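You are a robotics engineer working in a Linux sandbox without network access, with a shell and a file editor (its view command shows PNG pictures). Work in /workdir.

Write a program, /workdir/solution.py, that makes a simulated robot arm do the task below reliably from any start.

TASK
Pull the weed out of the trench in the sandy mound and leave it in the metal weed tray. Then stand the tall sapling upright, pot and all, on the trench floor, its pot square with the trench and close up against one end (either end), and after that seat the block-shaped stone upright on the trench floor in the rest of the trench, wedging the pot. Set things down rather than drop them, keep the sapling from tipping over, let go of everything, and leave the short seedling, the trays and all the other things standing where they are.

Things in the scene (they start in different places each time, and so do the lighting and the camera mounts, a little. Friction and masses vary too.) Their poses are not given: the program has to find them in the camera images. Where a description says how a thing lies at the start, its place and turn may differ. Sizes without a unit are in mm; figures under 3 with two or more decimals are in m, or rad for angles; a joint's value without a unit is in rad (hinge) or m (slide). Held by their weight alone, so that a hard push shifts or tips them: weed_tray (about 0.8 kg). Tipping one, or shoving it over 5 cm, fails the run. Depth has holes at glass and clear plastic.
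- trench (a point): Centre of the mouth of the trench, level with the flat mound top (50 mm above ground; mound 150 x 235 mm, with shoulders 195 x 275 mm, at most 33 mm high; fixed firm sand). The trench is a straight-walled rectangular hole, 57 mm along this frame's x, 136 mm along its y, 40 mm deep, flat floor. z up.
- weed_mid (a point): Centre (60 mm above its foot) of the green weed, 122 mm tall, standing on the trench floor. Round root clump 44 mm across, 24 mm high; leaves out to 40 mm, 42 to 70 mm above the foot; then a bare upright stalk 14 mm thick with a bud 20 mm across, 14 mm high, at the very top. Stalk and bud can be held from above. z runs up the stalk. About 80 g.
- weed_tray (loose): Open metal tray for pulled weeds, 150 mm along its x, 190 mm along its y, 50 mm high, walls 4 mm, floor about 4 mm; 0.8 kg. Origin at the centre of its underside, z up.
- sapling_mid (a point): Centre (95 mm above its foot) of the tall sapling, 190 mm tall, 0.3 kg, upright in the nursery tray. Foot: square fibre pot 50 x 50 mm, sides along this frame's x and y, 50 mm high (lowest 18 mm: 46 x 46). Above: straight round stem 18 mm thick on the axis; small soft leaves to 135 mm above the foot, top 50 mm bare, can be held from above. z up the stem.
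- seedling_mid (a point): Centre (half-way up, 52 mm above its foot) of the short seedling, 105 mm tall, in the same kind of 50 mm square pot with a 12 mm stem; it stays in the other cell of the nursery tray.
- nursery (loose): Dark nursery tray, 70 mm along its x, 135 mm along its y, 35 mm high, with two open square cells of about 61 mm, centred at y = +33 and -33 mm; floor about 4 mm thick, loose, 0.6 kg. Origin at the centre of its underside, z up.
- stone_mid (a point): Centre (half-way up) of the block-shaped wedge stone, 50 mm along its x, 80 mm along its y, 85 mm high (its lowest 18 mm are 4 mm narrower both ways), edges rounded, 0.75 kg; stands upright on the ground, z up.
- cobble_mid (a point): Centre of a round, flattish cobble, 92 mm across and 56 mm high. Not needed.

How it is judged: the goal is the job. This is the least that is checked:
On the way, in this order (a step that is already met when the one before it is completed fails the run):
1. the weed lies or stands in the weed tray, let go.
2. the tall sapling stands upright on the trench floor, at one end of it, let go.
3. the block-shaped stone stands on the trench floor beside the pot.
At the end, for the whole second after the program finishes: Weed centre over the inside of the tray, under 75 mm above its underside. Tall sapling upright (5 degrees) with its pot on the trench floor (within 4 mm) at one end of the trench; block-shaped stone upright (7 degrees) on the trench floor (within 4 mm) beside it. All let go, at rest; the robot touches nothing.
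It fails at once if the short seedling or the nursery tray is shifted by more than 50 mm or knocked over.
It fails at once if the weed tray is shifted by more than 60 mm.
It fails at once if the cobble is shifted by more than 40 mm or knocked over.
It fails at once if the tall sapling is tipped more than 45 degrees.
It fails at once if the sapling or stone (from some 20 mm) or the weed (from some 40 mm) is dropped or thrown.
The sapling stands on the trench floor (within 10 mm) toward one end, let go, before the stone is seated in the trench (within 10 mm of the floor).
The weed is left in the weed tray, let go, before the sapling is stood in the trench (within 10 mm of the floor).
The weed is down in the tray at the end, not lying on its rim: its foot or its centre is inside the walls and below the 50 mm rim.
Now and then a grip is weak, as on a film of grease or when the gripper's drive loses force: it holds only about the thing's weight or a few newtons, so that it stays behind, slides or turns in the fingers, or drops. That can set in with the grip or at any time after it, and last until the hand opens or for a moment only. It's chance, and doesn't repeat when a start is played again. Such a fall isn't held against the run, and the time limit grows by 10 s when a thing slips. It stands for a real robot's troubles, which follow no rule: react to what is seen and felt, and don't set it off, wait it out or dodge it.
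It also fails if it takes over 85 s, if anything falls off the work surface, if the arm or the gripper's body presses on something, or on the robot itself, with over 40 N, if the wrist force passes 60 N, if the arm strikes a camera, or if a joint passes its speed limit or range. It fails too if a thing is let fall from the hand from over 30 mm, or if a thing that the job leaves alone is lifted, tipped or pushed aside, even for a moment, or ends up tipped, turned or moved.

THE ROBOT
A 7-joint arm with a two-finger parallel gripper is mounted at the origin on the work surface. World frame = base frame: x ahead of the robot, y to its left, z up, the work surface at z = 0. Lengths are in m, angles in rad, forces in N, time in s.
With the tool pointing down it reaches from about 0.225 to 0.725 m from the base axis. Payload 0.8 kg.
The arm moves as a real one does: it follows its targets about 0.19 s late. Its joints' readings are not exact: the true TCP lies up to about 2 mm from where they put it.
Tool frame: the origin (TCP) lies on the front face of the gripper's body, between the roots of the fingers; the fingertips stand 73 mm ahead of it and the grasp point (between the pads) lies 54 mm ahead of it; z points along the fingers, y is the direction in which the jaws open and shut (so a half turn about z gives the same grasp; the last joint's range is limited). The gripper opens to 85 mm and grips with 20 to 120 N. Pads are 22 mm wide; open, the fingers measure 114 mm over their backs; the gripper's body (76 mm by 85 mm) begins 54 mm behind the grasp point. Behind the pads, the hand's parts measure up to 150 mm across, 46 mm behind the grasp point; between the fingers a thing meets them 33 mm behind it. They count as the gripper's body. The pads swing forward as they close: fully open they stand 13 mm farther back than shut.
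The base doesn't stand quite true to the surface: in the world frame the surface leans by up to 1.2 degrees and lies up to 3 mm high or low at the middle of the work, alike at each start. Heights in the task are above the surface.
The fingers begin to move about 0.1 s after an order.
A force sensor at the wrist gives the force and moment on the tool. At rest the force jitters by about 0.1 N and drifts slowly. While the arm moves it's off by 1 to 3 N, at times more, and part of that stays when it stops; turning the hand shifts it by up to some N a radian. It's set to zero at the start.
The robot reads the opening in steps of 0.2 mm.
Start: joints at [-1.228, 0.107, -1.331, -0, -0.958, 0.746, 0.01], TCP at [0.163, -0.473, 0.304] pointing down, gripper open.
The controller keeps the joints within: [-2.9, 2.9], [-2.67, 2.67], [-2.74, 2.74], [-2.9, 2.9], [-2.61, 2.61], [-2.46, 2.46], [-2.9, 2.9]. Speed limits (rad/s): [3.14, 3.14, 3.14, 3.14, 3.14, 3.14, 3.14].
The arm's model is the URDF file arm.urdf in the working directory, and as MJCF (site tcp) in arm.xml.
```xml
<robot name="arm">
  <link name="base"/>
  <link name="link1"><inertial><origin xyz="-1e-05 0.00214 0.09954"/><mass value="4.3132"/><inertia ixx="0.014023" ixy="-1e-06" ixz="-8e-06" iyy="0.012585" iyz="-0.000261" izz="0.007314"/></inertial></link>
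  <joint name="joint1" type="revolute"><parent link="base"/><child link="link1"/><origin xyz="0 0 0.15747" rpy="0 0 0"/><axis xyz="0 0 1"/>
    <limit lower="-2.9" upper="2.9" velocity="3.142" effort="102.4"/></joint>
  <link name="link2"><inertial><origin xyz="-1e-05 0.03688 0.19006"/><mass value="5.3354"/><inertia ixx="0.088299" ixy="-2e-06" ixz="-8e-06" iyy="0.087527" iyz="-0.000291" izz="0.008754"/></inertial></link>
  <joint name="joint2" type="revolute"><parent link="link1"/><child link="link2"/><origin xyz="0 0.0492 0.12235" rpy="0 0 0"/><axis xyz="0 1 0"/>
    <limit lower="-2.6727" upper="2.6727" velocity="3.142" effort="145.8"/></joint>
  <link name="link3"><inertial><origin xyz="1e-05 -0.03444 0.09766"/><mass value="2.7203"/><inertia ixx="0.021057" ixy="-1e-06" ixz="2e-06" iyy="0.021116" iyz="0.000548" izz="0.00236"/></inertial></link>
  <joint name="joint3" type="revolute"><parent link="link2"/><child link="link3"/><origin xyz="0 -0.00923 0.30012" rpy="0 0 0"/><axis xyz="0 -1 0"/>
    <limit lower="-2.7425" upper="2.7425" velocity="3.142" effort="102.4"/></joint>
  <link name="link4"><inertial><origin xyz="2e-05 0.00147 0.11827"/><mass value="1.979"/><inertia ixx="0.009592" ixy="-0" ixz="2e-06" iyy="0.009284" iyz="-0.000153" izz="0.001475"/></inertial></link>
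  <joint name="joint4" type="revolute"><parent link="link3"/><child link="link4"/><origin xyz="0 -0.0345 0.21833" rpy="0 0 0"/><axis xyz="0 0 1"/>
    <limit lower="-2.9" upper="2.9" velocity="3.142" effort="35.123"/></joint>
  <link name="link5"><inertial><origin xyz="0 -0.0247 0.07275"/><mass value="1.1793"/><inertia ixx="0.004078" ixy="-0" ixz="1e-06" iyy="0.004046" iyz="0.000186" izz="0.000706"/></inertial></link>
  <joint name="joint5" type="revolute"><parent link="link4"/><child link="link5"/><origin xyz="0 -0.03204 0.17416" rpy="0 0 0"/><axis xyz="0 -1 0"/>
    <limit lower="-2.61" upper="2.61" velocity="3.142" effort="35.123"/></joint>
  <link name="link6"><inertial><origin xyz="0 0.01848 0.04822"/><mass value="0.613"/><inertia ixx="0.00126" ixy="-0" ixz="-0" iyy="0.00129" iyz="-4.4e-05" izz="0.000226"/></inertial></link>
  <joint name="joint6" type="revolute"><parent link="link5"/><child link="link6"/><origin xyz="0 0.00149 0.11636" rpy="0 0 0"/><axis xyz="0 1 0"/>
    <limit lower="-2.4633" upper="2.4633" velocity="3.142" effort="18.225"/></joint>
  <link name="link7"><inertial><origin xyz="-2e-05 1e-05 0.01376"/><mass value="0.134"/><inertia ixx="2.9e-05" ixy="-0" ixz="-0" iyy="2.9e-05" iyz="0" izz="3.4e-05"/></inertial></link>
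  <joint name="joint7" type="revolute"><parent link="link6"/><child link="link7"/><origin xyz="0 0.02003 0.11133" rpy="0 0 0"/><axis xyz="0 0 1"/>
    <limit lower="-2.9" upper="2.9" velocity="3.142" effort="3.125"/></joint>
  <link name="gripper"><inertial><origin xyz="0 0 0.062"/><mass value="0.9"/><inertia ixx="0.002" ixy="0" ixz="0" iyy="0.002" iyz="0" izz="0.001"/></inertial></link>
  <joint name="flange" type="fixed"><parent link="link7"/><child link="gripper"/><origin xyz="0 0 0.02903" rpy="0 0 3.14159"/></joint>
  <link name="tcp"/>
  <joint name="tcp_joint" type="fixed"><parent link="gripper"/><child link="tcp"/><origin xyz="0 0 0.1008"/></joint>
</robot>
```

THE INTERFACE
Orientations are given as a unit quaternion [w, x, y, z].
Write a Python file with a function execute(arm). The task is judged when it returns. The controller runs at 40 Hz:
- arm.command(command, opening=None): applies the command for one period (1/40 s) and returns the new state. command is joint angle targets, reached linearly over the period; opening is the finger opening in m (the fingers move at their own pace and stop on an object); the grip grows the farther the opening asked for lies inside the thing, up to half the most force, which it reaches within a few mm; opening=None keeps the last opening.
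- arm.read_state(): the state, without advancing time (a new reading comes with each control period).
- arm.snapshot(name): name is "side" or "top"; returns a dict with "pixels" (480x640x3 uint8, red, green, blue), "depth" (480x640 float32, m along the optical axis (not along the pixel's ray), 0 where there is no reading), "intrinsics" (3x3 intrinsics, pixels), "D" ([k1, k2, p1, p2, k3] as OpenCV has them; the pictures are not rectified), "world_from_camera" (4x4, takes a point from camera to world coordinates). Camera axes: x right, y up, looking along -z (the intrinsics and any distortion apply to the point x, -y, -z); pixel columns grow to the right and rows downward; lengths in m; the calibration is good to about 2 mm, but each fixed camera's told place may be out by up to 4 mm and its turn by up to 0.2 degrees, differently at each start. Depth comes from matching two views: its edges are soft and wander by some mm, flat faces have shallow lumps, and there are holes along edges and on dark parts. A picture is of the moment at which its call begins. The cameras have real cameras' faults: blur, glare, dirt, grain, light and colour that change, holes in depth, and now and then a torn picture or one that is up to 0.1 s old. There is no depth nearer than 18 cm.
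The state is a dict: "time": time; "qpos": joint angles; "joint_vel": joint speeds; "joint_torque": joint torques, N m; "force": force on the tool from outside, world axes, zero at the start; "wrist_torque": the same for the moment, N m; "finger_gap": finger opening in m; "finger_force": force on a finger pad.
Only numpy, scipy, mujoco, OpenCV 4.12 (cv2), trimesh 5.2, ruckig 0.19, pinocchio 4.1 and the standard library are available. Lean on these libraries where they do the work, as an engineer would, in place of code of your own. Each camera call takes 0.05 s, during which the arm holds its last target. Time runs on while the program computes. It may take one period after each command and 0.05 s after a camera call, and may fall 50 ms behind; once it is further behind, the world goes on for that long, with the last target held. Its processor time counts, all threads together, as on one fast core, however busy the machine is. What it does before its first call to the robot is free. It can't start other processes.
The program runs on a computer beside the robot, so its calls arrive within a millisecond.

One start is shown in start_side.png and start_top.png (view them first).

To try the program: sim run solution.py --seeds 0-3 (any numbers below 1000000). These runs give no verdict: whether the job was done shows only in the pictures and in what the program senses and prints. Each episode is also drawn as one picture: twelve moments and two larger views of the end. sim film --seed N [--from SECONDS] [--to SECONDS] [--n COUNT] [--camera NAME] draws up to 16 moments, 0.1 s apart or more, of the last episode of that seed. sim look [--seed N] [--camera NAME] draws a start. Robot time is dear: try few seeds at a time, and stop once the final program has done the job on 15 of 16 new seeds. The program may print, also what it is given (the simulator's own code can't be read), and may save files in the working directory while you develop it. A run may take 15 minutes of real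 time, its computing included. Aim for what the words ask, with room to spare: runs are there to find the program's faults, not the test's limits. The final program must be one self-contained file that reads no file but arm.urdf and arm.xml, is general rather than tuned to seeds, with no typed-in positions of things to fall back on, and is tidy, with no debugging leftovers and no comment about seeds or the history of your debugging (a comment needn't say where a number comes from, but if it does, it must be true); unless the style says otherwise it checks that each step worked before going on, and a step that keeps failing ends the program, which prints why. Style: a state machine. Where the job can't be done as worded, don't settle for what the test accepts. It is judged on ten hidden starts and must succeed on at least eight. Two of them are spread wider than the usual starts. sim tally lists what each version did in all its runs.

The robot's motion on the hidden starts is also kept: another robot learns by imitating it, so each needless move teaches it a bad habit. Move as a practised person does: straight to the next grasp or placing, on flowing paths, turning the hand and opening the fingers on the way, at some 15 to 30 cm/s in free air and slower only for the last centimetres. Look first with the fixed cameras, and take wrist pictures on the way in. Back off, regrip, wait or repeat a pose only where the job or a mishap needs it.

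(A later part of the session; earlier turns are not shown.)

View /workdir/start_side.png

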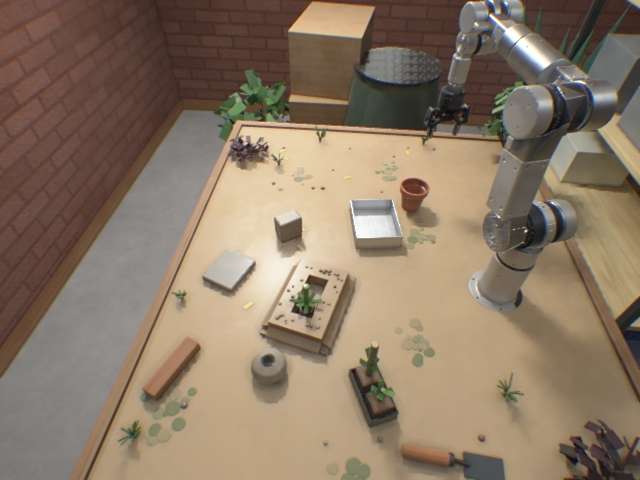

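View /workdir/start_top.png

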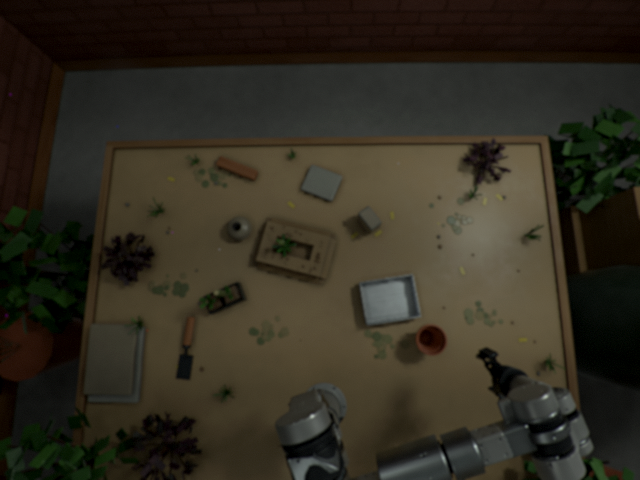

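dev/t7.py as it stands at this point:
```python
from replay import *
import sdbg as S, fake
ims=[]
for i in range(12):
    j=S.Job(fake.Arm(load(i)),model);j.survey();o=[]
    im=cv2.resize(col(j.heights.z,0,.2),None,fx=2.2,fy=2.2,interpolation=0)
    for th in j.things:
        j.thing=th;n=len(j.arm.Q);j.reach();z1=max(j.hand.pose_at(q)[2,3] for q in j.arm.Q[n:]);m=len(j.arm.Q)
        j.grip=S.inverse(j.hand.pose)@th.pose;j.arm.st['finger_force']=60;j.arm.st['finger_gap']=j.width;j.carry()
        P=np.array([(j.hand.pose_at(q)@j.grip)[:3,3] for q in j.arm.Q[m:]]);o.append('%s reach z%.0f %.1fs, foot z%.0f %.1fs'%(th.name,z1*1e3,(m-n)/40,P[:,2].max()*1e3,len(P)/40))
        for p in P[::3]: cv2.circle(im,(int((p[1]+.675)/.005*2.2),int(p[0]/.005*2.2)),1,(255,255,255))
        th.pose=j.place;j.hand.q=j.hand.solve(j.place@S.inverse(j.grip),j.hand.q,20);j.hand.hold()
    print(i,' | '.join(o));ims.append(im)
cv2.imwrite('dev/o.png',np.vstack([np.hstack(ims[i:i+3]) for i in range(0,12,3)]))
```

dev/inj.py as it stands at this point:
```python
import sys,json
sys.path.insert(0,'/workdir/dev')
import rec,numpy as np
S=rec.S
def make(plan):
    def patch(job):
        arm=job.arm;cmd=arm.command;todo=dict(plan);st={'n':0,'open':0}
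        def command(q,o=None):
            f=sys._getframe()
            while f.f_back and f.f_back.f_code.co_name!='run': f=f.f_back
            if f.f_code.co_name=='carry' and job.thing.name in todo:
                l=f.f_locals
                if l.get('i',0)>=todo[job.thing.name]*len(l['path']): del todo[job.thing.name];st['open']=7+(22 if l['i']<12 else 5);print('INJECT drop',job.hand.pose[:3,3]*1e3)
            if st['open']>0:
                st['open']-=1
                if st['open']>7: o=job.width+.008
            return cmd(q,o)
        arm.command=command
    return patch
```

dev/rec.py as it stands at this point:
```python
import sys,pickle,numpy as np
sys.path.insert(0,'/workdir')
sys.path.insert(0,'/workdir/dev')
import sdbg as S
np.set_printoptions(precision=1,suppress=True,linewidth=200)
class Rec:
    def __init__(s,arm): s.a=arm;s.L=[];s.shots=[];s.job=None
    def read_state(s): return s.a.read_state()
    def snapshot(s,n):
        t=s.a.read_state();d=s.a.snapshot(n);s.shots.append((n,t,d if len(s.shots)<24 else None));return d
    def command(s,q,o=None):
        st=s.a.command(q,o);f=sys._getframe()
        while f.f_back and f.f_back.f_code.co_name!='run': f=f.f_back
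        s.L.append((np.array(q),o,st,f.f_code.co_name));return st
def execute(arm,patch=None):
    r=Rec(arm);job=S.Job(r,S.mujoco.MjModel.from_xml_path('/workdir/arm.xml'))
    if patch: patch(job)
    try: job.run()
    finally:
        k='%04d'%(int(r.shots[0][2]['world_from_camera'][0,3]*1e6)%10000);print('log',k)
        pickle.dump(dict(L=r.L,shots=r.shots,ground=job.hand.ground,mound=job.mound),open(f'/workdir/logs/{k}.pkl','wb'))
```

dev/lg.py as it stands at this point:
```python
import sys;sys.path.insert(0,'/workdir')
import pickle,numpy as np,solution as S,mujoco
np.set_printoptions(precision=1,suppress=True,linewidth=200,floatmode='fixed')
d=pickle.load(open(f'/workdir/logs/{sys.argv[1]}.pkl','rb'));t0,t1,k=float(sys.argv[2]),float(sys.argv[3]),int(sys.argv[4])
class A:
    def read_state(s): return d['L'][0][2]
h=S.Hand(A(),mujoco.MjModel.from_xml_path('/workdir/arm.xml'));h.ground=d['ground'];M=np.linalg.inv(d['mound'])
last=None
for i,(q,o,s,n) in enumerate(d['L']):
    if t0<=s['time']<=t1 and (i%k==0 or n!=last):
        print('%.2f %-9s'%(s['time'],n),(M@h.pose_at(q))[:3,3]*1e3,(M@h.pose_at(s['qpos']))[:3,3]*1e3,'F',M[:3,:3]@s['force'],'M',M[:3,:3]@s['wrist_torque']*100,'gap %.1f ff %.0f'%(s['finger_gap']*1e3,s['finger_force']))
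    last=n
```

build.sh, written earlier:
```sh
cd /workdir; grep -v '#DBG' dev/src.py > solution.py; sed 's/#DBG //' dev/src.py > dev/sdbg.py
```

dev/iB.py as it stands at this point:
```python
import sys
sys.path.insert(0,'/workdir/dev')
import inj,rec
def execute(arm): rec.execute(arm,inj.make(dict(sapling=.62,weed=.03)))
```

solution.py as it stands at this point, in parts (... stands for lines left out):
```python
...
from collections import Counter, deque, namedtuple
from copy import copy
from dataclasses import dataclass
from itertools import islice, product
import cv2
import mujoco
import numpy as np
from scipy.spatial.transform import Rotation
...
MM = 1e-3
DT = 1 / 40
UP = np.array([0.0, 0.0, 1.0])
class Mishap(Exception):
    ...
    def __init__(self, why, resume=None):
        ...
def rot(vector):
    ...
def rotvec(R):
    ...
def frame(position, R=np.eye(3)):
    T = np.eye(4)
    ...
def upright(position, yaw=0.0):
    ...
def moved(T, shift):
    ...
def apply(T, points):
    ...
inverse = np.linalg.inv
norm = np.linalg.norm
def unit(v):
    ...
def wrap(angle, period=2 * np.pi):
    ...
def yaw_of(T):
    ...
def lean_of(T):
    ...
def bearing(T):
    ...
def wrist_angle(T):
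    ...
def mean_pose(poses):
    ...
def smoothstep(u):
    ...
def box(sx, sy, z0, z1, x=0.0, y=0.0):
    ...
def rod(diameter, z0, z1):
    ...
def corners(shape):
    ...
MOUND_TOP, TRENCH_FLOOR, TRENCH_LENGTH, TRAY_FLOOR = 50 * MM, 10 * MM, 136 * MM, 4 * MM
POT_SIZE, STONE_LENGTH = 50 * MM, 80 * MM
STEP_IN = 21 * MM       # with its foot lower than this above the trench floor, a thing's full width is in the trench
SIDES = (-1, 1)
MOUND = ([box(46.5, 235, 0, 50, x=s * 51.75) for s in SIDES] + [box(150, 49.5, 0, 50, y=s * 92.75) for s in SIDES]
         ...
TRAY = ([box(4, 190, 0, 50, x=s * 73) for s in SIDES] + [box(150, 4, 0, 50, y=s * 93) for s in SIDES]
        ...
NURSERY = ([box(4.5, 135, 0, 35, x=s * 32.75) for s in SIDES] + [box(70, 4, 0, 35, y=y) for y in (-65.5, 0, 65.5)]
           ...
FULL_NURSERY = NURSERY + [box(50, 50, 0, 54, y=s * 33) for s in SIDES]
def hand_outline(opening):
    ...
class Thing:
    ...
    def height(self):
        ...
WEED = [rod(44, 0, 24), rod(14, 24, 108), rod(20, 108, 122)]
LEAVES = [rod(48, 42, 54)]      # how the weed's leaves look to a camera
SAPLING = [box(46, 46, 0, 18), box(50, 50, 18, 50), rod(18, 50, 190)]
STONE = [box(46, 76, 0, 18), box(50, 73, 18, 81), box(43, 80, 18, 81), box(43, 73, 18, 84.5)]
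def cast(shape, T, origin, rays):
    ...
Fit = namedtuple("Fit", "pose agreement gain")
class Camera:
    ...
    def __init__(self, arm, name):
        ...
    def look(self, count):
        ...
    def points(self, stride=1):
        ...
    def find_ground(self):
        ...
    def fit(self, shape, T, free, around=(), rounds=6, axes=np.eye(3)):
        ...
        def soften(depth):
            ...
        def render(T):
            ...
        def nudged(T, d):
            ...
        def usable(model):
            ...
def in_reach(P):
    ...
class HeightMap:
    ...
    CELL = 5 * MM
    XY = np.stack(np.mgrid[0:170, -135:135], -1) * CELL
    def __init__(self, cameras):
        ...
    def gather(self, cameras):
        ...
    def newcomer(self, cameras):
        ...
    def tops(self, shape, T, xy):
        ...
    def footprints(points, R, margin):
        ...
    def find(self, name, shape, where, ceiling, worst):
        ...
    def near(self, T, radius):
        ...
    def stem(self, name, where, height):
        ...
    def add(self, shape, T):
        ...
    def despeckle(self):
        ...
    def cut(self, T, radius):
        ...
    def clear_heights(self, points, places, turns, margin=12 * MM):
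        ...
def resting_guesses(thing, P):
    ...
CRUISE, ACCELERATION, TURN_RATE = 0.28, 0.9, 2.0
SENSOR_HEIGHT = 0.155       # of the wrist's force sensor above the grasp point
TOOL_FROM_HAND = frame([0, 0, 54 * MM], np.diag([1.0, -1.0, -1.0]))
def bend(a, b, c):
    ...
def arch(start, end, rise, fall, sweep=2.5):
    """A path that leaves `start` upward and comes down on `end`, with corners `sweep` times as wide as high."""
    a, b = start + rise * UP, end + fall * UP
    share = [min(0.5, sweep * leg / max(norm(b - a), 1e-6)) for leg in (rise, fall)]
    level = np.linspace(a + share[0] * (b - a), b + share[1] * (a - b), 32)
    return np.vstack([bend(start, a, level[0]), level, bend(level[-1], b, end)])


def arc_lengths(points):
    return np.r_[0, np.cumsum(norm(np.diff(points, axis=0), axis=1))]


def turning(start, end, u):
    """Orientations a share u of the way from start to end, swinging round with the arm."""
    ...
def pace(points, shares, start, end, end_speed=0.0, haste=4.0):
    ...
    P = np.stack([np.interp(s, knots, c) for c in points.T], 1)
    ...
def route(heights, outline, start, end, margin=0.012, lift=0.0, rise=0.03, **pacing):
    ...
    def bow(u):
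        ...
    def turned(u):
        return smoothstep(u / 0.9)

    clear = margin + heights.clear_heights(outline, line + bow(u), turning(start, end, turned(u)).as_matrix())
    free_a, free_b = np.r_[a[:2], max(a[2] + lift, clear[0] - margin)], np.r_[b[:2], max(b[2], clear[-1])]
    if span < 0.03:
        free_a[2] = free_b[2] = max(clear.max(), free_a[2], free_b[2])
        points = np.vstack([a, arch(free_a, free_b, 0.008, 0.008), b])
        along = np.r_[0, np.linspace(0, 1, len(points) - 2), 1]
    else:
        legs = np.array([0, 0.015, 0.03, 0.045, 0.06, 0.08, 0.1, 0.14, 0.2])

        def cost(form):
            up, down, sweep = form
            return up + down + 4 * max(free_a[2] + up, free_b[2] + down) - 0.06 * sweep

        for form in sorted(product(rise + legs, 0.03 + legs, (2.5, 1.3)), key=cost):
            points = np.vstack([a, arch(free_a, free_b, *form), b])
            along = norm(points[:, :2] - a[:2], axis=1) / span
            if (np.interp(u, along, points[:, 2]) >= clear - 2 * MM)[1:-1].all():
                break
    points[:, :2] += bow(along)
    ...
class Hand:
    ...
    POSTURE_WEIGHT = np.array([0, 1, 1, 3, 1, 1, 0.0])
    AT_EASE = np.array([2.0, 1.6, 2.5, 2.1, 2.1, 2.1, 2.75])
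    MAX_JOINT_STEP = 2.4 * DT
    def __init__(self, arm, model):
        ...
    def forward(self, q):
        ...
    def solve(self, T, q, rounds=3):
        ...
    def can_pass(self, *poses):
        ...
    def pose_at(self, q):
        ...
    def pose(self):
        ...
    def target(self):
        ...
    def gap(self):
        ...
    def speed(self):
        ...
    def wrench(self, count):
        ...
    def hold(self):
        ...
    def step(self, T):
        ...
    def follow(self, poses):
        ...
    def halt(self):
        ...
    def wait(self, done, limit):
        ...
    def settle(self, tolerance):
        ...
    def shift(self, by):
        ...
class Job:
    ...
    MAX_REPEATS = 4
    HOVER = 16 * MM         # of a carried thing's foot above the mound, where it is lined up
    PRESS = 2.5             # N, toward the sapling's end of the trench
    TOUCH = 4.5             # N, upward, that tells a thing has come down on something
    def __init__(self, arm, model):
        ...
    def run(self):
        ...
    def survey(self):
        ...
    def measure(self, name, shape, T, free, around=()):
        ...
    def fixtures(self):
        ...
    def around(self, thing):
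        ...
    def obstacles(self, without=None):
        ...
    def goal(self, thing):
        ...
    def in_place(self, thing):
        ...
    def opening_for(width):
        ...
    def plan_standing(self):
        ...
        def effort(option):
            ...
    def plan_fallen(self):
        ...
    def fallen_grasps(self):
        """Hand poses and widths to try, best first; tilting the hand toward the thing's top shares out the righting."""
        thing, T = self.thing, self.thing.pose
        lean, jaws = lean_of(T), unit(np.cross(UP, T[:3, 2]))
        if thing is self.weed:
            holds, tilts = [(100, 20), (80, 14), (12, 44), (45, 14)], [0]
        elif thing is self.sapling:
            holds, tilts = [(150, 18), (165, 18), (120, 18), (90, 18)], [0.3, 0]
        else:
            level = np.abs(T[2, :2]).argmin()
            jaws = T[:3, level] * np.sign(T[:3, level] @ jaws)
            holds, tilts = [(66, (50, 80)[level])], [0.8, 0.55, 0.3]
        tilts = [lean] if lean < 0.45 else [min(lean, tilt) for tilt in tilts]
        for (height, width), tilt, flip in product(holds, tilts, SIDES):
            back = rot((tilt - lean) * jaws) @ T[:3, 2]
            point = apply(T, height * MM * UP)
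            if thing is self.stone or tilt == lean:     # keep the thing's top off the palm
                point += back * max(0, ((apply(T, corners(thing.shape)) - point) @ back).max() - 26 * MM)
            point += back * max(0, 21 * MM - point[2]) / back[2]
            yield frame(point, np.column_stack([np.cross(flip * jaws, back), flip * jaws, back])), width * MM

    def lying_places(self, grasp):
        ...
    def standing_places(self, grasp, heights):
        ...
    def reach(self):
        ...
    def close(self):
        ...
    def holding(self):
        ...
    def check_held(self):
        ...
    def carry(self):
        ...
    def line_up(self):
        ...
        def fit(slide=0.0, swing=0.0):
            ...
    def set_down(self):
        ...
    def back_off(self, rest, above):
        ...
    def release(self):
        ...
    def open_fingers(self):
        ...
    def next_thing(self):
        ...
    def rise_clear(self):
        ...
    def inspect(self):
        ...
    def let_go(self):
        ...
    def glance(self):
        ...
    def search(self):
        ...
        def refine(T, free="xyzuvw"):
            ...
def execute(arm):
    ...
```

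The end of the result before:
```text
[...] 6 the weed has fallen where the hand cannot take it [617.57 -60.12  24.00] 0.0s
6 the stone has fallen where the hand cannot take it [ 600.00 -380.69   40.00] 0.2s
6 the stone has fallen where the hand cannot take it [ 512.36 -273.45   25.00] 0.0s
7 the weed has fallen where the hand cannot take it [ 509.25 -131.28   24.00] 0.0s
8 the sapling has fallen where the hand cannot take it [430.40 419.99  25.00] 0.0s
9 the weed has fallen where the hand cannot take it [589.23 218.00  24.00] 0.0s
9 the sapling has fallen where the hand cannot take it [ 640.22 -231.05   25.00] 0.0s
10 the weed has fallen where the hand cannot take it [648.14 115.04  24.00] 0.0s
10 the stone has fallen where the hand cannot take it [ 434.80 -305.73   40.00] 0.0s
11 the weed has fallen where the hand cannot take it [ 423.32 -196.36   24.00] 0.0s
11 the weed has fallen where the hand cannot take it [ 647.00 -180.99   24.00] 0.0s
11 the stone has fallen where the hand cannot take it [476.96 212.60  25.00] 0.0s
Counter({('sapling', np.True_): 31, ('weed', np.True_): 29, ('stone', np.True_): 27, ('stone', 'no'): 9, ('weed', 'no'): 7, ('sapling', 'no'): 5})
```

```bash
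cd /workdir; python - <<'E'
s=open('dev/src.py').read()
def rep(a,b):
    global s
    assert a in s,a
    s=s.replace(a,b)
a=s.index("def arch(");b=s.index("def arc_lengths")
s=s[:a]+'''def arch(start, end, rise, fall, rounding=1.0):
    """A path that leaves `start` upward and comes down on `end`, its corners rounded over up to `rounding`."""
    a, b = start + rise * UP, end + fall * UP
    legs = min(rise, rounding), min(fall, max(rounding, 0.06))
    share = [min(0.5, 2.5 * leg / max(norm(b - a), 1e-6)) for leg in legs]
    level = np.linspace(a + share[0] * (b - a), b + share[1] * (a - b), 32)
    return np.vstack([start, bend(a - legs[0] * UP, a, level[0]), level, bend(level[-1], b, b - legs[1] * UP), end])


'''+s[b:]
rep("up, down, sweep = form","up, down, rounding = form")
rep("- 0.06 * sweep","- 1.5 * rounding")
rep("(2.5, 1.3)), key","(0.06, 0.03)), key")
rep("for (height, width), tilt, flip in product(holds, tilts, SIDES):","for shallow, (height, width), tilt, flip in product((0, 12 * MM), holds, tilts, SIDES):")
rep("            point += back * max(0, 21 * MM - point[2]) / back[2]","            point += back * max(shallow, 21 * MM - point[2]) / back[2]")
open('dev/src.py','w').write(s)
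E
sh dev/build.sh; python dev/t7.py; python dev/t11.py | tail -1
mk(){ printf "import sys\nsys.path.insert(0,'/workdir/dev')\nimport inj,rec\ndef execute(arm): rec.execute(arm,inj.make($2))\n" > dev/$1.py; }
mk iB "dict(sapling=.6,weed=.03)"; sim run dev/iB.py --seeds 6-7
cat > dev/iD.py <<'E'
import sys
sys.path.insert(0,'/workdir/dev')
import rec,numpy as np
S=rec.S
def patch(job):
    lu=job.line_up
    def line_up():
        r=lu();at=job.hand.pose
        e=job.mound[:3,0]*.0047 if job.thing is job.sapling else job.to_end*(-.0045 if job.hand.ground[2,3]*1e6%2<1 else .0045)
        print('bias',job.mound[:3,:3].T@e*1e3)
        job.grip=S.inverse(at)@S.moved(at@job.grip,e);return r
    job.line_up=line_up
def execute(arm): rec.execute(arm,patch)
E
sim run dev/iD.py --seeds 8-9
```

```text
0 weed reach z237 2.9s, foot z77 2.2s | sapling reach z249 3.7s, foot z138 2.5s | stone reach z236 2.1s, foot z95 1.6s
1 weed reach z241 2.6s, foot z80 2.7s | sapling reach z249 4.0s, foot z92 2.1s | stone reach z238 2.1s, foot z94 1.6s
2 weed reach z235 3.4s, foot z104 2.5s | sapling reach z247 3.2s, foot z138 2.5s | stone reach z238 2.2s, foot z96 1.6s
3 weed reach z244 3.4s, foot z80 2.2s | sapling reach z249 3.9s, foot z136 2.9s | stone reach z238 2.6s, foot z98 2.0s
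4 weed reach z233 2.9s, foot z80 2.3s | sapling reach z248 3.5s, foot z94 2.1s | stone reach z239 2.9s, foot z99 2.4s
5 weed reach z237 2.9s, foot z80 2.4s | sapling reach z248 3.5s, foot z130 2.4s | stone reach z236 2.4s, foot z97 1.8s
6 weed reach z235 2.8s, foot z80 2.0s | sapling reach z248 3.6s, foot z138 2.6s | stone reach z235 2.3s, foot z97 1.6s
7 weed reach z242 3.4s, foot z80 2.3s | sapling reach z248 3.3s, foot z92 1.8s | stone reach z238 2.8s, foot z99 2.2s
8 weed reach z235 3.0s, foot z80 2.3s | sapling reach z248 3.6s, foot z138 2.1s | stone reach z237 2.6s, foot z98 2.0s
9 weed reach z240 3.4s, foot z80 2.4s | sapling reach z248 3.5s, foot z140 2.8s | stone reach z237 2.6s, foot z98 2.2s
10 weed reach z237 3.1s, foot z80 2.0s | sapling reach z248 3.5s, foot z118 2.6s | stone reach z237 2.3s, foot z96 1.7s
11 weed reach z242 3.4s, foot z80 2.2s | sapling reach z246 2.9s, foot z93 1.9s | stone reach z237 2.3s, foot z96 1.7s
Counter({('sapling', np.True_): 34, ('weed', np.True_): 31, ('stone', np.True_): 28, ('stone', 'no'): 8, ('weed', 'no'): 5, ('sapling', 'no'): 2})
seed 6: ran (46.38 s, 1.7 s of it while the program computed)
  peaks (forces smoothed over 0.04 s; joint_speed as a share of its limit): {'wrist_N': 8.79, 'joint_speed': 0.75}
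  printed:
    INJECT drop [498.5 -48.7 116.8]
    4.4 s, carry: the grip slackened; carrying the weed higher
    5.0 s, carry: the weed slipped out
    glance [-0.5 -3.3 -2.2] 0.83 202 [-1.   0.5  0. ]
    weed down -0.4 slid -0.6 [-0.8  1.7  5.6] 9.9917
    INJECT drop [449.9 204.  294.5]
    15.9 s, carry: the grip slackened; carrying the sapling higher
    16.2 s, carry: the sapling slipped out
    glance [ -4.8 -22.3 -34.5] 0.11 -273 [ 5.7 -2.4  0. ]
    found 1102 [481.9 115.3  23.9] lean 65 yaw -63 0.96 965 18.4667
    sapling down -2.8 slid 0.7 [-0.5 -0.5  4.5] 26.8667
    found 757 [476.9 169.8   1.1] lean 0 yaw -95 0.97 635 29.9167
    sapling [0.4 1.7 0.4] 0.91 [-0.  -0.2 -0. ]
    sapling down 1.0 slid 4.2 [-0.4 -2.7  5.3] 36.9417
    stone [-2.6  0.4  1.7] 0.95 [ 2.3 -0.2  0. ]
    stone down 1.8 slid 5.2 [-0.3 -2.7  5.3] 43.8667
    weed [ 1.3 -3.5  0.4] 0.79
    in tray 201
    sapling [0.8 4.  1.6] 0.92
    stone [1.1 2.6 3. ] 0.92
    Job done in 44.9 s
    log 5772
seed 7: ran (37.28 s, 1.05 s of it while the program computed)
  peaks (forces smoothed over 0.04 s; joint_speed as a share of its limit): {'wrist_N': 8.55, 'joint_speed': 0.51}
  printed:
    INJECT drop [541.3 -34.7 117. ]
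    4.5 s, carry: the grip slackened; carrying the weed higher
    5.2 s, carry: the weed slipped out
    glance [ 2.5 -4.3 -1.6] 0.82 186 [-2.7 -0.4 -0. ]
    weed down -0.0 slid 1.0 [-0.4 -0.9  5.6] 10.55
    14.9 s, carry: the grip slackened; carrying the sapling higher
    15.3 s, carry: the sapling slipped out
    glance [-0.2  2.2 -0.1] 0.98 279 [0.4 0.4 0. ]
    17.8 s, carry: the grip slackened; carrying the sapling higher
    INJECT drop [ 426.8 -197.2  307.5]
    19.0 s, carry: the sapling slipped out
    glance [ -4.3 -36.  -35.9] 0.11 -279 [-0.1 -1.4 -0. ]
    found 474 [ 464.8 -141.6   52.2] lean 0 yaw -8 0.88 461 21.4
    sapling [-0.4 -0.1 -1.2] 0.96 [ 0.2  1.4 -0. ]
    sapling down 1.0 slid 4.3 [-0.9 -3.6  4.7] 27.8
    stone [-0.1 -0.8  3.4] 0.94 [ 2.1 -0.3  0. ]
    stone down 3.0 slid 3.4 [-0.8 -3.8  5. ] 34.8
    weed [-1.5  0.4 -3.6] 0.82
    in tray 475
    sapling [ 1.1  3.5 -0.3] 0.97
    stone [-0.5  3.2  2.7] 0.96
    Job done in 35.9 s
    log 6659
seed 6 drawn, picture: /workdir/pics/film_36_6.png
seed 7 drawn, picture: /workdir/pics/film_36_7.png
2 run
seed 8: ran (36.41 s, 0.83 s of it while the program computed)
  peaks (forces smoothed over 0.04 s; joint_speed as a share of its limit): {'wrist_N': 10.58, 'joint_speed': 0.53}
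  printed:
    4.7 s, carry: the grip slackened; carrying the weed higher
    5.1 s, carry: the weed slipped out
    glance [-1.8 -1.  -2.2] 0.87 254 [ 0.7 -2.3  0. ]
    7.3 s, carry: the grip slackened; carrying the weed higher
    7.6 s, carry: the weed slipped out
    glance [ 1.6 -1.  -2.3] 0.87 255 [ 1.2 -1.2 -0. ]
    weed down -0.9 slid -1.0 [-0.   1.3  5.2] 12.7417
    sapling [ 0.4 -1.4  2.3] 0.93 [ 0. -0. -0.]
    bias [ 4.7 -0.   0. ]
    sapling down 23.6 slid -0.0 [ 0.  -0.   6.4] 20.3417
    edge [-24.2   6.7   0. ] [-0.8 -0.5 11.9]
    21.0 s, set_down: the sapling came down 24 mm above the trench floor
    sapling [-4.5 -1.1 -0.1] 0.93 [-0.1  0.9  0. ]
    bias [ 4.7 -0.   0. ]
    sapling down 1.8 slid 5.0 [ 0.4 -2.6  5.7] 23.2167
    stone [-3.  -1.4  1.2] 0.86 [0.5 0.1 0. ]
    bias [0.  4.5 0. ]
    stone down 40.7 slid -0.1 [-1.5  0.1  7.7] 29.4417
    edge [ -1.4 -34.2   0. ] [-2.9  0.9 16.4]
    29.9 s, set_down: the stone came down 41 mm above the trench floor
    stone [-0.  -3.2 -1. ] 0.90 [ 0.3  0.  -0. ]
    bias [0.  4.5 0. ]
    stone down 39.7 slid 0.1 [-1.   0.9  4.9] 30.9667
    edge [ -1.6 -37.9   0. ] [-2.5  0.4 10.7]
    31.4 s, set_down: the stone came down 40 mm above the trench floor
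    stone [ 1.1 -5.8  0.9] 0.87 [-0.1 -0.   0. ]
    bias [0.  4.5 0. ]
    stone down 1.6 slid 4.1 [-0.4 -2.8  4.9] 33.8917
    weed [ 0.4 -2.9 -1.1] 0.81
    in tray 212
    sapling [-0.9  4.5  1.2] 0.95
    stone [ 0.3 10.5  2.7] 0.80
    Job done in 34.9 s
    log 8913
seed 9: ran (29.42 s, 0.79 s of it while the program computed)
  peaks (forces smoothed over 0.04 s; joint_speed as a share of its limit): {'wrist_N': 10.05, 'joint_speed': 0.53}
  printed:
    5.3 s, carry: the grip slackened; carrying the weed higher
    weed down 2.3 slid 0.9 [0.1 0.5 5.4] 8.1083
    sapling [0.1 0.9 1.6] 0.94 [-0.   0.2  0. ]
    bias [4.7 0.  0. ]
    sapling down 23.2 slid 0.0 [1.1 0.6 5.2] 14.9833
    edge [-33.  -32.8   0. ] [1.3 1.4 7. ]
    15.6 s, set_down: the sapling came down 23 mm above the trench floor
    sapling [-2.6 -0.3  1.1] 0.90 [ 0.  -0.1  0. ]
    bias [4.7 0.  0. ]
    sapling down 1.4 slid 8.1 [-1.3  2.9  5.1] 18.1583
    stone [-0.2  2.   2.4] 0.98 [ 2.6  0.4 -0. ]
    bias [ 0.  -4.5  0. ]
    stone down 23.6 slid -0.0 [-0.2 -1.   6. ] 24.0833
    edge [-7.3 37.6  0. ] [-2.1 -1.3 10.5]
    24.7 s, set_down: the stone came down 24 mm above the trench floor
    stone [-0.8  4.1  0.1] 0.99 [ 1.2  0.2 -0. ]
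    bias [ 0.  -4.5  0. ]
    stone down 2.2 slid 3.5 [-1.1  3.4  4.7] 26.9083
    weed [ 2.2 -3.2 -1. ] 0.81
    in tray 238
    sapling [-2.2 -3.1 -1.4] 0.87
    stone [ 1.6 -2.3  1.3] 0.99
    Job done in 28.0 s
    log 6225
seed 8 drawn, picture: /workdir/pics/film_38_8.png
seed 9 drawn, picture: /workdir/pics/film_38_9.png
2 run
```

```bash
cd /workdir; python dev/lg.py 8913 4.0 5.2 2; python dev/lg.py 8913 6.6 7.7 2;python dev/lg.py 6659 14.2 15.4 2; python dev/lg.py 6659 17.0 18.4 2
```

```text
4.04 reach     [ -1.5 -37.1 116.0] [ -2.1 -37.4 125.8] F [ 1.2  0.9 -0.2] M [ 1.6 -2.5 -1.0] gap 48.0 ff 0
4.09 reach     [ -1.5 -37.1 116.0] [ -1.9 -37.3 122.6] F [ 1.1  0.6 -0.3] M [ 1.8 -2.1 -1.5] gap 48.0 ff 0
4.14 reach     [ -1.5 -37.1 116.0] [ -1.9 -37.3 120.2] F [ 1.1  0.2 -0.4] M [ 1.1 -2.0 -1.8] gap 48.0 ff 0
4.17 close     [ -1.5 -37.1 116.0] [ -1.9 -37.3 119.3] F [ 1.1 -0.1 -0.5] M [ 1.3 -1.8 -1.7] gap 48.0 ff 0
4.19 close     [ -1.5 -37.1 116.0] [ -1.8 -37.2 118.6] F [ 1.1  0.2 -0.4] M [ 0.9 -1.7 -2.4] gap 48.0 ff 0
4.24 close     [ -1.5 -37.1 116.0] [ -1.6 -37.2 117.7] F [ 1.0  0.1 -0.3] M [ 1.8 -1.6 -1.9] gap 48.0 ff 0
4.29 close     [ -1.5 -37.1 116.0] [ -1.3 -37.2 117.4] F [ 1.5  0.2 -0.3] M [ 2.2 -2.0 -2.6] gap 42.1 ff 0
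4.34 close     [ -1.5 -37.1 116.0] [ -1.2 -37.1 117.1] F [ 1.6  0.3 -0.1] M [ 2.0 -2.1 -2.2] gap 34.6 ff 0
4.39 close     [ -1.5 -37.1 116.0] [ -1.1 -37.1 116.9] F [1.4 0.4 0.2] M [ 2.2 -1.6 -1.9] gap 27.1 ff 0
4.44 close     [ -1.5 -37.1 116.0] [ -1.2 -36.9 116.7] F [1.4 0.3 0.8] M [ 6.9 -2.1 -1.3] gap 19.7 ff 3
4.49 carry     [ -1.5 -37.1 116.7] [ -0.9 -37.0 116.9] F [ 1.5 -0.7 -0.6] M [-4.0 -5.0 -1.2] gap 18.0 ff 58
4.54 carry     [ -1.5 -37.1 118.4] [ -0.8 -37.0 116.8] F [1.5 0.3 0.6] M [ 5.3 -2.5 -2.0] gap 18.0 ff 58
4.59 carry     [ -1.5 -37.1 121.7] [ -1.0 -36.9 116.8] F [1.0 0.4 1.2] M [-2.5 -0.7 -0.8] gap 18.0 ff 58
4.64 carry     [ -1.5 -37.1 125.7] [ -0.9 -37.0 116.8] F [1.4 0.2 0.8] M [-1.1 -3.5 -1.4] gap 18.0 ff 58
4.69 carry     [ -1.5 -37.1 130.6] [ -1.4 -36.9 116.9] F [ 2.1  0.1 -0.7] M [ 0.0 -9.4 -1.8] gap 18.0 ff 58
4.74 carry     [ -1.5 -37.1 137.0] [ -3.2 -36.7 117.7] F [ 1.4  0.4 -2.2] M [ 3.3 -0.2 -2.0] gap 19.4 ff 10
4.79 carry     [ -1.5 -37.1 147.0] [ -4.2 -36.7 120.6] F [ 0.5  0.4 -1.5] M [ 2.7  4.7 -0.9] gap 19.9 ff 3
4.84 carry     [ -1.5 -37.1 160.3] [ -3.4 -36.9 126.0] F [ 1.7  0.6 -0.6] M [ 0.1 -2.1 -2.3] gap 19.9 ff 2
4.89 carry     [ -1.8 -37.8 175.2] [ -2.5 -37.0 133.5] F [ 1.7 -0.2 -0.8] M [-0.7 -3.7 -1.4] gap 19.9 ff 2
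4.94 carry     [ -4.0 -42.0 187.9] [ -2.4 -37.0 142.8] F [ 0.7  1.1 -0.7] M [-0.4 -1.1 -1.0] gap 19.9 ff 1
4.99 carry     [ -8.3 -50.3 197.2] [ -2.1 -37.1 154.3] F [ 0.8 -0.1 -1.0] M [ 1.7 -0.7 -2.0] gap 18.7 ff 0
5.04 carry     [-14.1 -61.6 202.2] [ -1.5 -37.8 167.1] F [1.6 1.1 0.4] M [10.1 -5.6 -2.1] gap 10.8 ff 0
5.09 let_go    [-17.2 -67.7 203.7] [ -2.3 -41.3 179.3] F [1.0 1.8 0.7] M [12.0 -7.4 -1.1] gap 2.8 ff 0
5.14 let_go    [-17.2 -67.7 203.7] [ -5.1 -48.2 189.3] F [1.5 0.7 1.1] M [ 7.5 -4.9 -1.4] gap 0.0 ff 0
5.19 let_go    [-17.2 -67.7 203.7] [ -9.3 -56.7 196.2] F [ 0.5 -1.3  1.7] M [-9.0  2.7 -1.8] gap 2.3 ff 0
6.64 reach     [ -6.2 -38.0 116.0] [ -6.4 -37.7 125.7] F [ 1.1  0.4 -0.1] M [ 1.7 -1.9 -1.1] gap 48.0 ff 0
6.69 reach     [ -6.2 -38.0 116.0] [ -6.3 -37.7 122.5] F [ 1.5  0.5 -0.8] M [ 2.0 -1.9 -2.2] gap 48.0 ff 0
6.74 reach     [ -6.2 -38.0 116.0] [ -6.3 -37.7 120.1] F [ 1.6  0.3 -0.2] M [ 1.7 -1.6 -1.7] gap 48.0 ff 0
6.77 close     [ -6.2 -38.0 116.0] [ -6.3 -37.7 119.3] F [ 1.3  0.2 -0.4] M [ 1.2 -1.7 -1.3] gap 48.0 ff 0
6.79 close     [ -6.2 -38.0 116.0] [ -6.3 -37.7 118.6] F [ 1.2  0.1 -0.4] M [ 1.4 -1.7 -1.2] gap 48.0 ff 0
6.84 close     [ -6.2 -38.0 116.0] [ -6.2 -37.7 117.7] F [ 1.2  0.0 -0.5] M [ 1.6 -1.9 -1.5] gap 48.0 ff 0
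6.89 close     [ -6.2 -38.0 116.0] [ -5.9 -37.7 117.4] F [ 1.6 -0.1 -0.1] M [ 1.6 -1.6 -1.6] gap 42.1 ff 0
6.94 close     [ -6.2 -38.0 116.0] [ -5.8 -37.8 117.1] F [ 1.7  0.1 -0.2] M [ 0.9 -1.9 -2.0] gap 34.6 ff 0
6.99 close     [ -6.2 -38.0 116.0] [ -5.8 -37.8 116.9] F [ 1.7  0.2 -0.2] M [ 1.4 -1.8 -1.6] gap 27.1 ff 0
7.04 close     [ -6.2 -38.0 116.0] [ -5.9 -37.7 116.7] F [1.5 0.6 0.3] M [ 4.1 -2.5 -2.4] gap 19.7 ff 2
7.09 carry     [ -6.2 -38.0 116.7] [ -5.5 -37.8 116.9] F [ 1.6 -0.1 -0.6] M [-4.2 -5.7 -2.1] gap 18.0 ff 58
7.14 carry     [ -6.2 -38.0 118.3] [ -5.5 -37.9 116.9] F [1.6 0.4 0.4] M [ 4.4 -3.7 -2.1] gap 18.0 ff 58
7.19 carry     [ -6.2 -38.0 121.6] [ -5.6 -37.8 116.9] F [1.0 0.2 0.6] M [-1.2 -2.9 -1.0] gap 18.0 ff 58
7.24 carry     [ -6.2 -38.0 125.6] [ -5.5 -37.9 116.8] F [1.5 0.1 0.5] M [ 2.1 -4.6 -1.2] gap 18.0 ff 58
7.29 carry     [ -6.2 -38.0 130.5] [ -6.1 -37.9 116.9] F [ 2.1  0.1 -1.6] M [ 0.4 -9.5 -1.3] gap 18.0 ff 58
7.34 carry     [ -6.2 -38.0 136.8] [ -7.9 -37.6 117.7] F [ 1.2 -0.0 -2.0] M [ 2.8 -0.5 -1.5] gap 19.4 ff 10
7.39 carry     [ -6.2 -38.0 146.8] [ -9.0 -37.5 120.5] F [ 0.0 -0.1 -2.0] M [ 3.1  3.2 -1.3] gap 19.7 ff 6
7.44 carry     [ -6.2 -38.0 160.0] [ -8.2 -37.6 125.8] F [ 0.6  0.1 -1.7] M [ 1.4 -3.6 -1.4] gap 19.7 ff 6
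7.49 carry     [ -6.6 -38.6 174.9] [ -7.4 -37.8 133.2] F [1.3 0.5 0.3] M [ 2.3 -4.5 -1.1] gap 19.7 ff 5
7.54 carry     [ -8.6 -42.7 187.6] [ -7.3 -37.9 142.5] F [ 1.7  0.1 -0.6] M [ 2.8 -2.6 -1.5] gap 19.7 ff 3
7.59 carry     [-12.7 -50.7 197.0] [ -7.0 -38.0 154.0] F [ 1.5 -0.1  0.1] M [ 2.8 -0.5 -2.2] gap 17.6 ff 0
7.64 carry     [-18.3 -61.9 202.1] [ -6.3 -38.7 166.8] F [ 1.5  2.0 -0.2] M [10.0 -5.7 -2.3] gap 9.6 ff 0
7.67 let_go    [-18.3 -61.9 202.1] [ -6.3 -40.0 173.1] F [1.4 1.6 0.7] M [12.0 -7.1 -1.2] gap 5.6 ff 0
7.69 let_go    [-18.3 -61.9 202.1] [ -6.9 -42.1 179.1] F [1.7 1.1 0.7] M [11.4 -8.1 -1.0] gap 1.6 ff 0
14.20 reach     [-152.8 -281.0  169.6] [-152.5 -280.0  181.2] F [-0.8 -0.0  0.2] M [1.7 0.3 0.2] gap 46.1 ff 0
14.25 reach     [-152.8 -281.0  169.0] [-152.6 -280.2  177.4] F [-0.5 -0.3 -0.0] M [ 0.5 -0.8  0.1] gap 46.1 ff 0
14.30 reach     [-152.8 -281.0  169.0] [-152.7 -280.3  174.5] F [-0.6 -0.1 -0.4] M [ 2.0 -0.1  1.0] gap 46.1 ff 0
14.35 close     [-152.8 -281.0  169.0] [-152.7 -280.4  172.4] F [-0.0 -0.2 -0.5] M [0.7 0.4 0.3] gap 46.1 ff 0
14.40 close     [-152.8 -281.0  169.0] [-152.7 -280.6  171.2] F [-0.1  0.1 -0.2] M [1.4 0.1 0.3] gap 46.1 ff 0
14.45 close     [-152.8 -281.0  169.0] [-152.6 -280.8  170.6] F [-0.2  0.1 -0.8] M [ 0.9 -0.7  0.1] gap 43.5 ff 0
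14.50 close     [-152.8 -281.0  169.0] [-152.4 -281.0  170.3] F [-0.3 -0.1 -0.3] M [1.1 0.2 0.4] gap 36.5 ff 0
14.55 close     [-152.8 -281.0  169.0] [-152.4 -281.1  170.0] F [-0.2  0.1 -0.2] M [ 1.4 -0.5  0.2] gap 29.0 ff 0
14.60 close     [-152.8 -281.0  169.0] [-152.5 -281.1  169.8] F [-0.6  0.1 -0.4] M [ 0.9  0.2 -0.0] gap 21.5 ff 0
14.65 close     [-152.8 -281.0  169.0] [-152.5 -281.7  169.8] F [-0.7 -0.4 -2.2] M [-16.9   8.7   0.3] gap 16.6 ff 58
14.68 carry     [-152.8 -281.0  169.7] [-152.5 -281.7  169.8] F [-0.2 -0.5 -0.6] M [ 8.9 -3.6  0.6] gap 16.6 ff 59
14.70 carry     [-152.8 -281.0  170.4] [-152.4 -281.7  169.8] F [-0.4 -0.3  0.5] M [-2.8  1.7  0.1] gap 16.6 ff 59
14.75 carry     [-152.8 -281.0  172.9] [-152.4 -281.6  169.8] F [-0.4 -0.3  0.4] M [-8.7  1.9  0.6] gap 16.6 ff 59
14.80 carry     [-152.8 -281.0  176.5] [-152.5 -281.7  169.8] F [-0.2 -0.4  0.9] M [ 0.4 -0.8  0.4] gap 16.6 ff 59
14.85 carry     [-152.8 -281.0  180.9] [-152.5 -281.7  169.7] F [ 0.3 -0.9 -1.2] M [-19.5  -8.1   0.3] gap 16.6 ff 59
14.90 carry     [-152.8 -281.0  186.3] [-153.5 -280.8  169.9] F [ 0.2  0.2 -1.8] M [-7.3 -4.0  0.3] gap 17.6 ff 18
14.95 carry     [-152.8 -281.0  194.4] [-154.6 -280.1  171.8] F [-0.4  0.2 -1.7] M [-2.7  0.7  0.9] gap 17.8 ff 7
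15.00 carry     [-152.8 -281.0  206.1] [-154.5 -280.2  176.4] F [-0.9  0.4 -1.4] M [2.3 1.5 0.1] gap 17.8 ff 7
15.05 carry     [-152.8 -281.0  220.7] [-153.9 -280.5  182.7] F [ 0.2  0.4 -0.5] M [ 7.3 -2.8  0.6] gap 17.8 ff 6
15.10 carry     [-152.8 -281.0  237.4] [-153.7 -280.6  190.8] F [ 0.2  0.7 -0.5] M [ 8.3 -3.8  0.3] gap 17.8 ff 4
15.15 carry     [-152.8 -281.0  254.8] [-153.8 -280.8  201.1] F [-0.3  1.0 -1.4] M [ 8.2 -0.9  0.7] gap 17.8 ff 3
15.20 carry     [-152.8 -281.0  270.3] [-153.6 -281.1  213.8] F [ 0.5  0.4 -1.2] M [ 7.3 -1.1  0.1] gap 16.8 ff 4
15.25 carry     [-152.8 -281.0  283.2] [-153.1 -281.7  228.5] F [ 0.7  0.0 -1.0] M [ 1.8 -0.5  0.7] gap 8.9 ff 0
15.30 let_go    [-152.8 -281.0  288.9] [-152.4 -282.3  244.2] F [ 0.7 -0.3  1.3] M [ 1.0 -2.3  0.1] gap 1.2 ff 0
15.35 let_go    [-152.8 -281.0  288.9] [-151.8 -282.6  259.2] F [-0.7 -0.3  1.3] M [ 1.7  1.0 -0.2] gap 0.0 ff 0
15.40 let_go    [-152.8 -281.0  288.9] [-151.1 -283.2  271.8] F [0.0 0.8 1.9] M [ 1.8 -0.4  0.3] gap 2.3 ff 0
17.00 close     [-152.4 -279.6  169.0] [-152.4 -279.3  171.1] F [-0.3 -0.3 -0.1] M [ 0.9 -0.0 -0.3] gap 46.1 ff 0
17.05 close     [-152.4 -279.6  169.0] [-152.3 -279.5  170.6] F [-0.2  0.1 -0.4] M [1.3 0.3 0.3] gap 43.5 ff 0
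17.10 close     [-152.4 -279.6  169.0] [-152.1 -279.7  170.2] F [-0.1  0.1 -0.3] M [ 1.1 -0.1 -0.0] gap 36.5 ff 0
17.15 close     [-152.4 -279.6  169.0] [-152.1 -279.7  170.0] F [-0.3 -0.3 -0.1] M [ 2.2 -0.0 -0.1] gap 29.0 ff 0
17.20 close     [-152.4 -279.6  169.0] [-152.2 -279.7  169.8] F [-0.2  0.2 -0.0] M [ 1.7 -0.5  0.6] gap 21.5 ff 0
17.25 close     [-152.4 -279.6  169.0] [-152.2 -280.2  169.9] F [-0.4 -0.7 -1.5] M [-20.4  10.9   0.4] gap 16.6 ff 59
17.27 carry     [-152.4 -279.6  169.7] [-152.0 -280.1  169.8] F [0.2 0.1 3.6] M [-13.9   0.7   0.9] gap 16.6 ff 59
17.30 carry     [-152.4 -279.6  170.4] [-152.0 -280.1  169.8] F [-0.1 -0.2  1.7] M [-6.8  3.3 -0.1] gap 16.6 ff 59
17.35 carry     [-152.4 -279.6  172.9] [-152.0 -280.1  169.8] F [-0.3 -0.4  0.5] M [-11.8   1.9   1.2] gap 16.6 ff 59
17.40 carry     [-152.4 -279.6  176.5] [-152.0 -280.2  169.8] F [-0.3 -0.5  1.3] M [-2.7  2.3  1.1] gap 16.6 ff 59
17.45 carry     [-152.4 -279.6  180.9] [-152.1 -280.1  169.8] F [ 0.1 -0.9 -1.2] M [-19.4  -7.2   1.1] gap 16.6 ff 59
17.50 carry     [-152.4 -279.6  186.2] [-152.9 -279.3  169.9] F [ 0.2 -0.6 -4.3] M [ -6.5 -15.2   0.2] gap 16.6 ff 59
17.55 carry     [-152.4 -279.6  192.8] [-154.6 -277.9  171.1] F [-0.3  0.9 -4.7] M [ 7.0  2.0 -0.2] gap 16.6 ff 58
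17.60 carry     [-152.4 -279.6  200.8] [-154.8 -277.7  174.8] F [-0.6  0.2 -4.5] M [ 7.8 -0.8  0.1] gap 16.6 ff 58
17.65 carry     [-152.4 -279.6  210.5] [-154.2 -278.3  180.9] F [-0.3 -0.1 -4.3] M [2.1 1.0 1.0] gap 16.6 ff 59
17.70 carry     [-152.4 -279.6  222.3] [-153.3 -279.1  188.2] F [-0.4 -0.3 -3.9] M [-5.9 -0.7  0.3] gap 16.6 ff 59
17.75 carry     [-152.4 -279.6  236.0] [-152.6 -279.4  196.3] F [ 0.7  0.8 -3.5] M [-3.5 -7.3  1.2] gap 16.8 ff 45
17.80 carry     [-152.4 -279.6  249.9] [-152.9 -279.3  205.7] F [-0.1  0.6 -3.2] M [5.5 0.8 0.4] gap 17.3 ff 25
17.85 carry     [-152.4 -279.6  264.4] [-153.0 -279.5  216.2] F [-0.8 -0.1 -5.6] M [-2.3  0.2  0.4] gap 16.6 ff 58
17.90 carry     [-152.4 -279.4  278.9] [-152.9 -279.6  228.0] F [-0.1  0.7 -4.0] M [ 2.1 -0.6  1.2] gap 16.6 ff 58
17.95 carry     [-151.0 -276.6  292.1] [-152.7 -279.7  241.2] F [ 0.8  0.9 -3.3] M [ 3.6  0.5 -0.0] gap 16.6 ff 58
18.00 carry     [-147.8 -269.9  303.2] [-152.3 -279.9  255.0] F [ 0.7  0.1 -2.2] M [-1.5  0.5  0.2] gap 16.6 ff 58
18.05 carry     [-142.9 -259.7  311.1] [-151.6 -279.5  268.8] F [ 0.4 -0.9 -2.1] M [-12.8   4.8   0.8] gap 16.6 ff 59
18.10 carry     [-137.1 -247.5  314.5] [-150.1 -277.1  281.9] F [-0.7 -0.9 -3.1] M [-19.1   9.5   0.3] gap 16.6 ff 59
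18.15 carry     [-131.1 -234.9  314.9] [-147.2 -271.9  293.4] F [-1.6 -0.9 -1.8] M [-17.3   9.5  -0.2] gap 16.6 ff 59
18.20 carry     [-125.1 -222.4  314.3] [-143.1 -264.1  302.4] F [-0.1 -1.3 -1.4] M [-12.8   5.9   0.6] gap 16.6 ff 59
18.25 carry     [-119.1 -209.9  313.1] [-138.2 -254.3  308.3] F [ 0.8 -0.6 -1.4] M [-6.6  1.0  0.6] gap 16.6 ff 59
18.30 carry     [-113.1 -197.4  311.6] [-133.2 -243.3  311.4] F [-0.5 -1.1 -2.1] M [-4.2  0.4  0.2] gap 16.6 ff 59
18.35 carry     [-107.1 -184.9  310.2] [-128.0 -231.6  312.6] F [-1.0  0.3 -2.6] M [-0.4  2.6 -0.1] gap 16.6 ff 59
18.40 carry     [-101.1 -172.4  308.7] [-122.6 -219.5  312.5] F [-0.3  0.2 -2.7] M [ 0.7  2.3 -0.2] gap 16.6 ff 59
```

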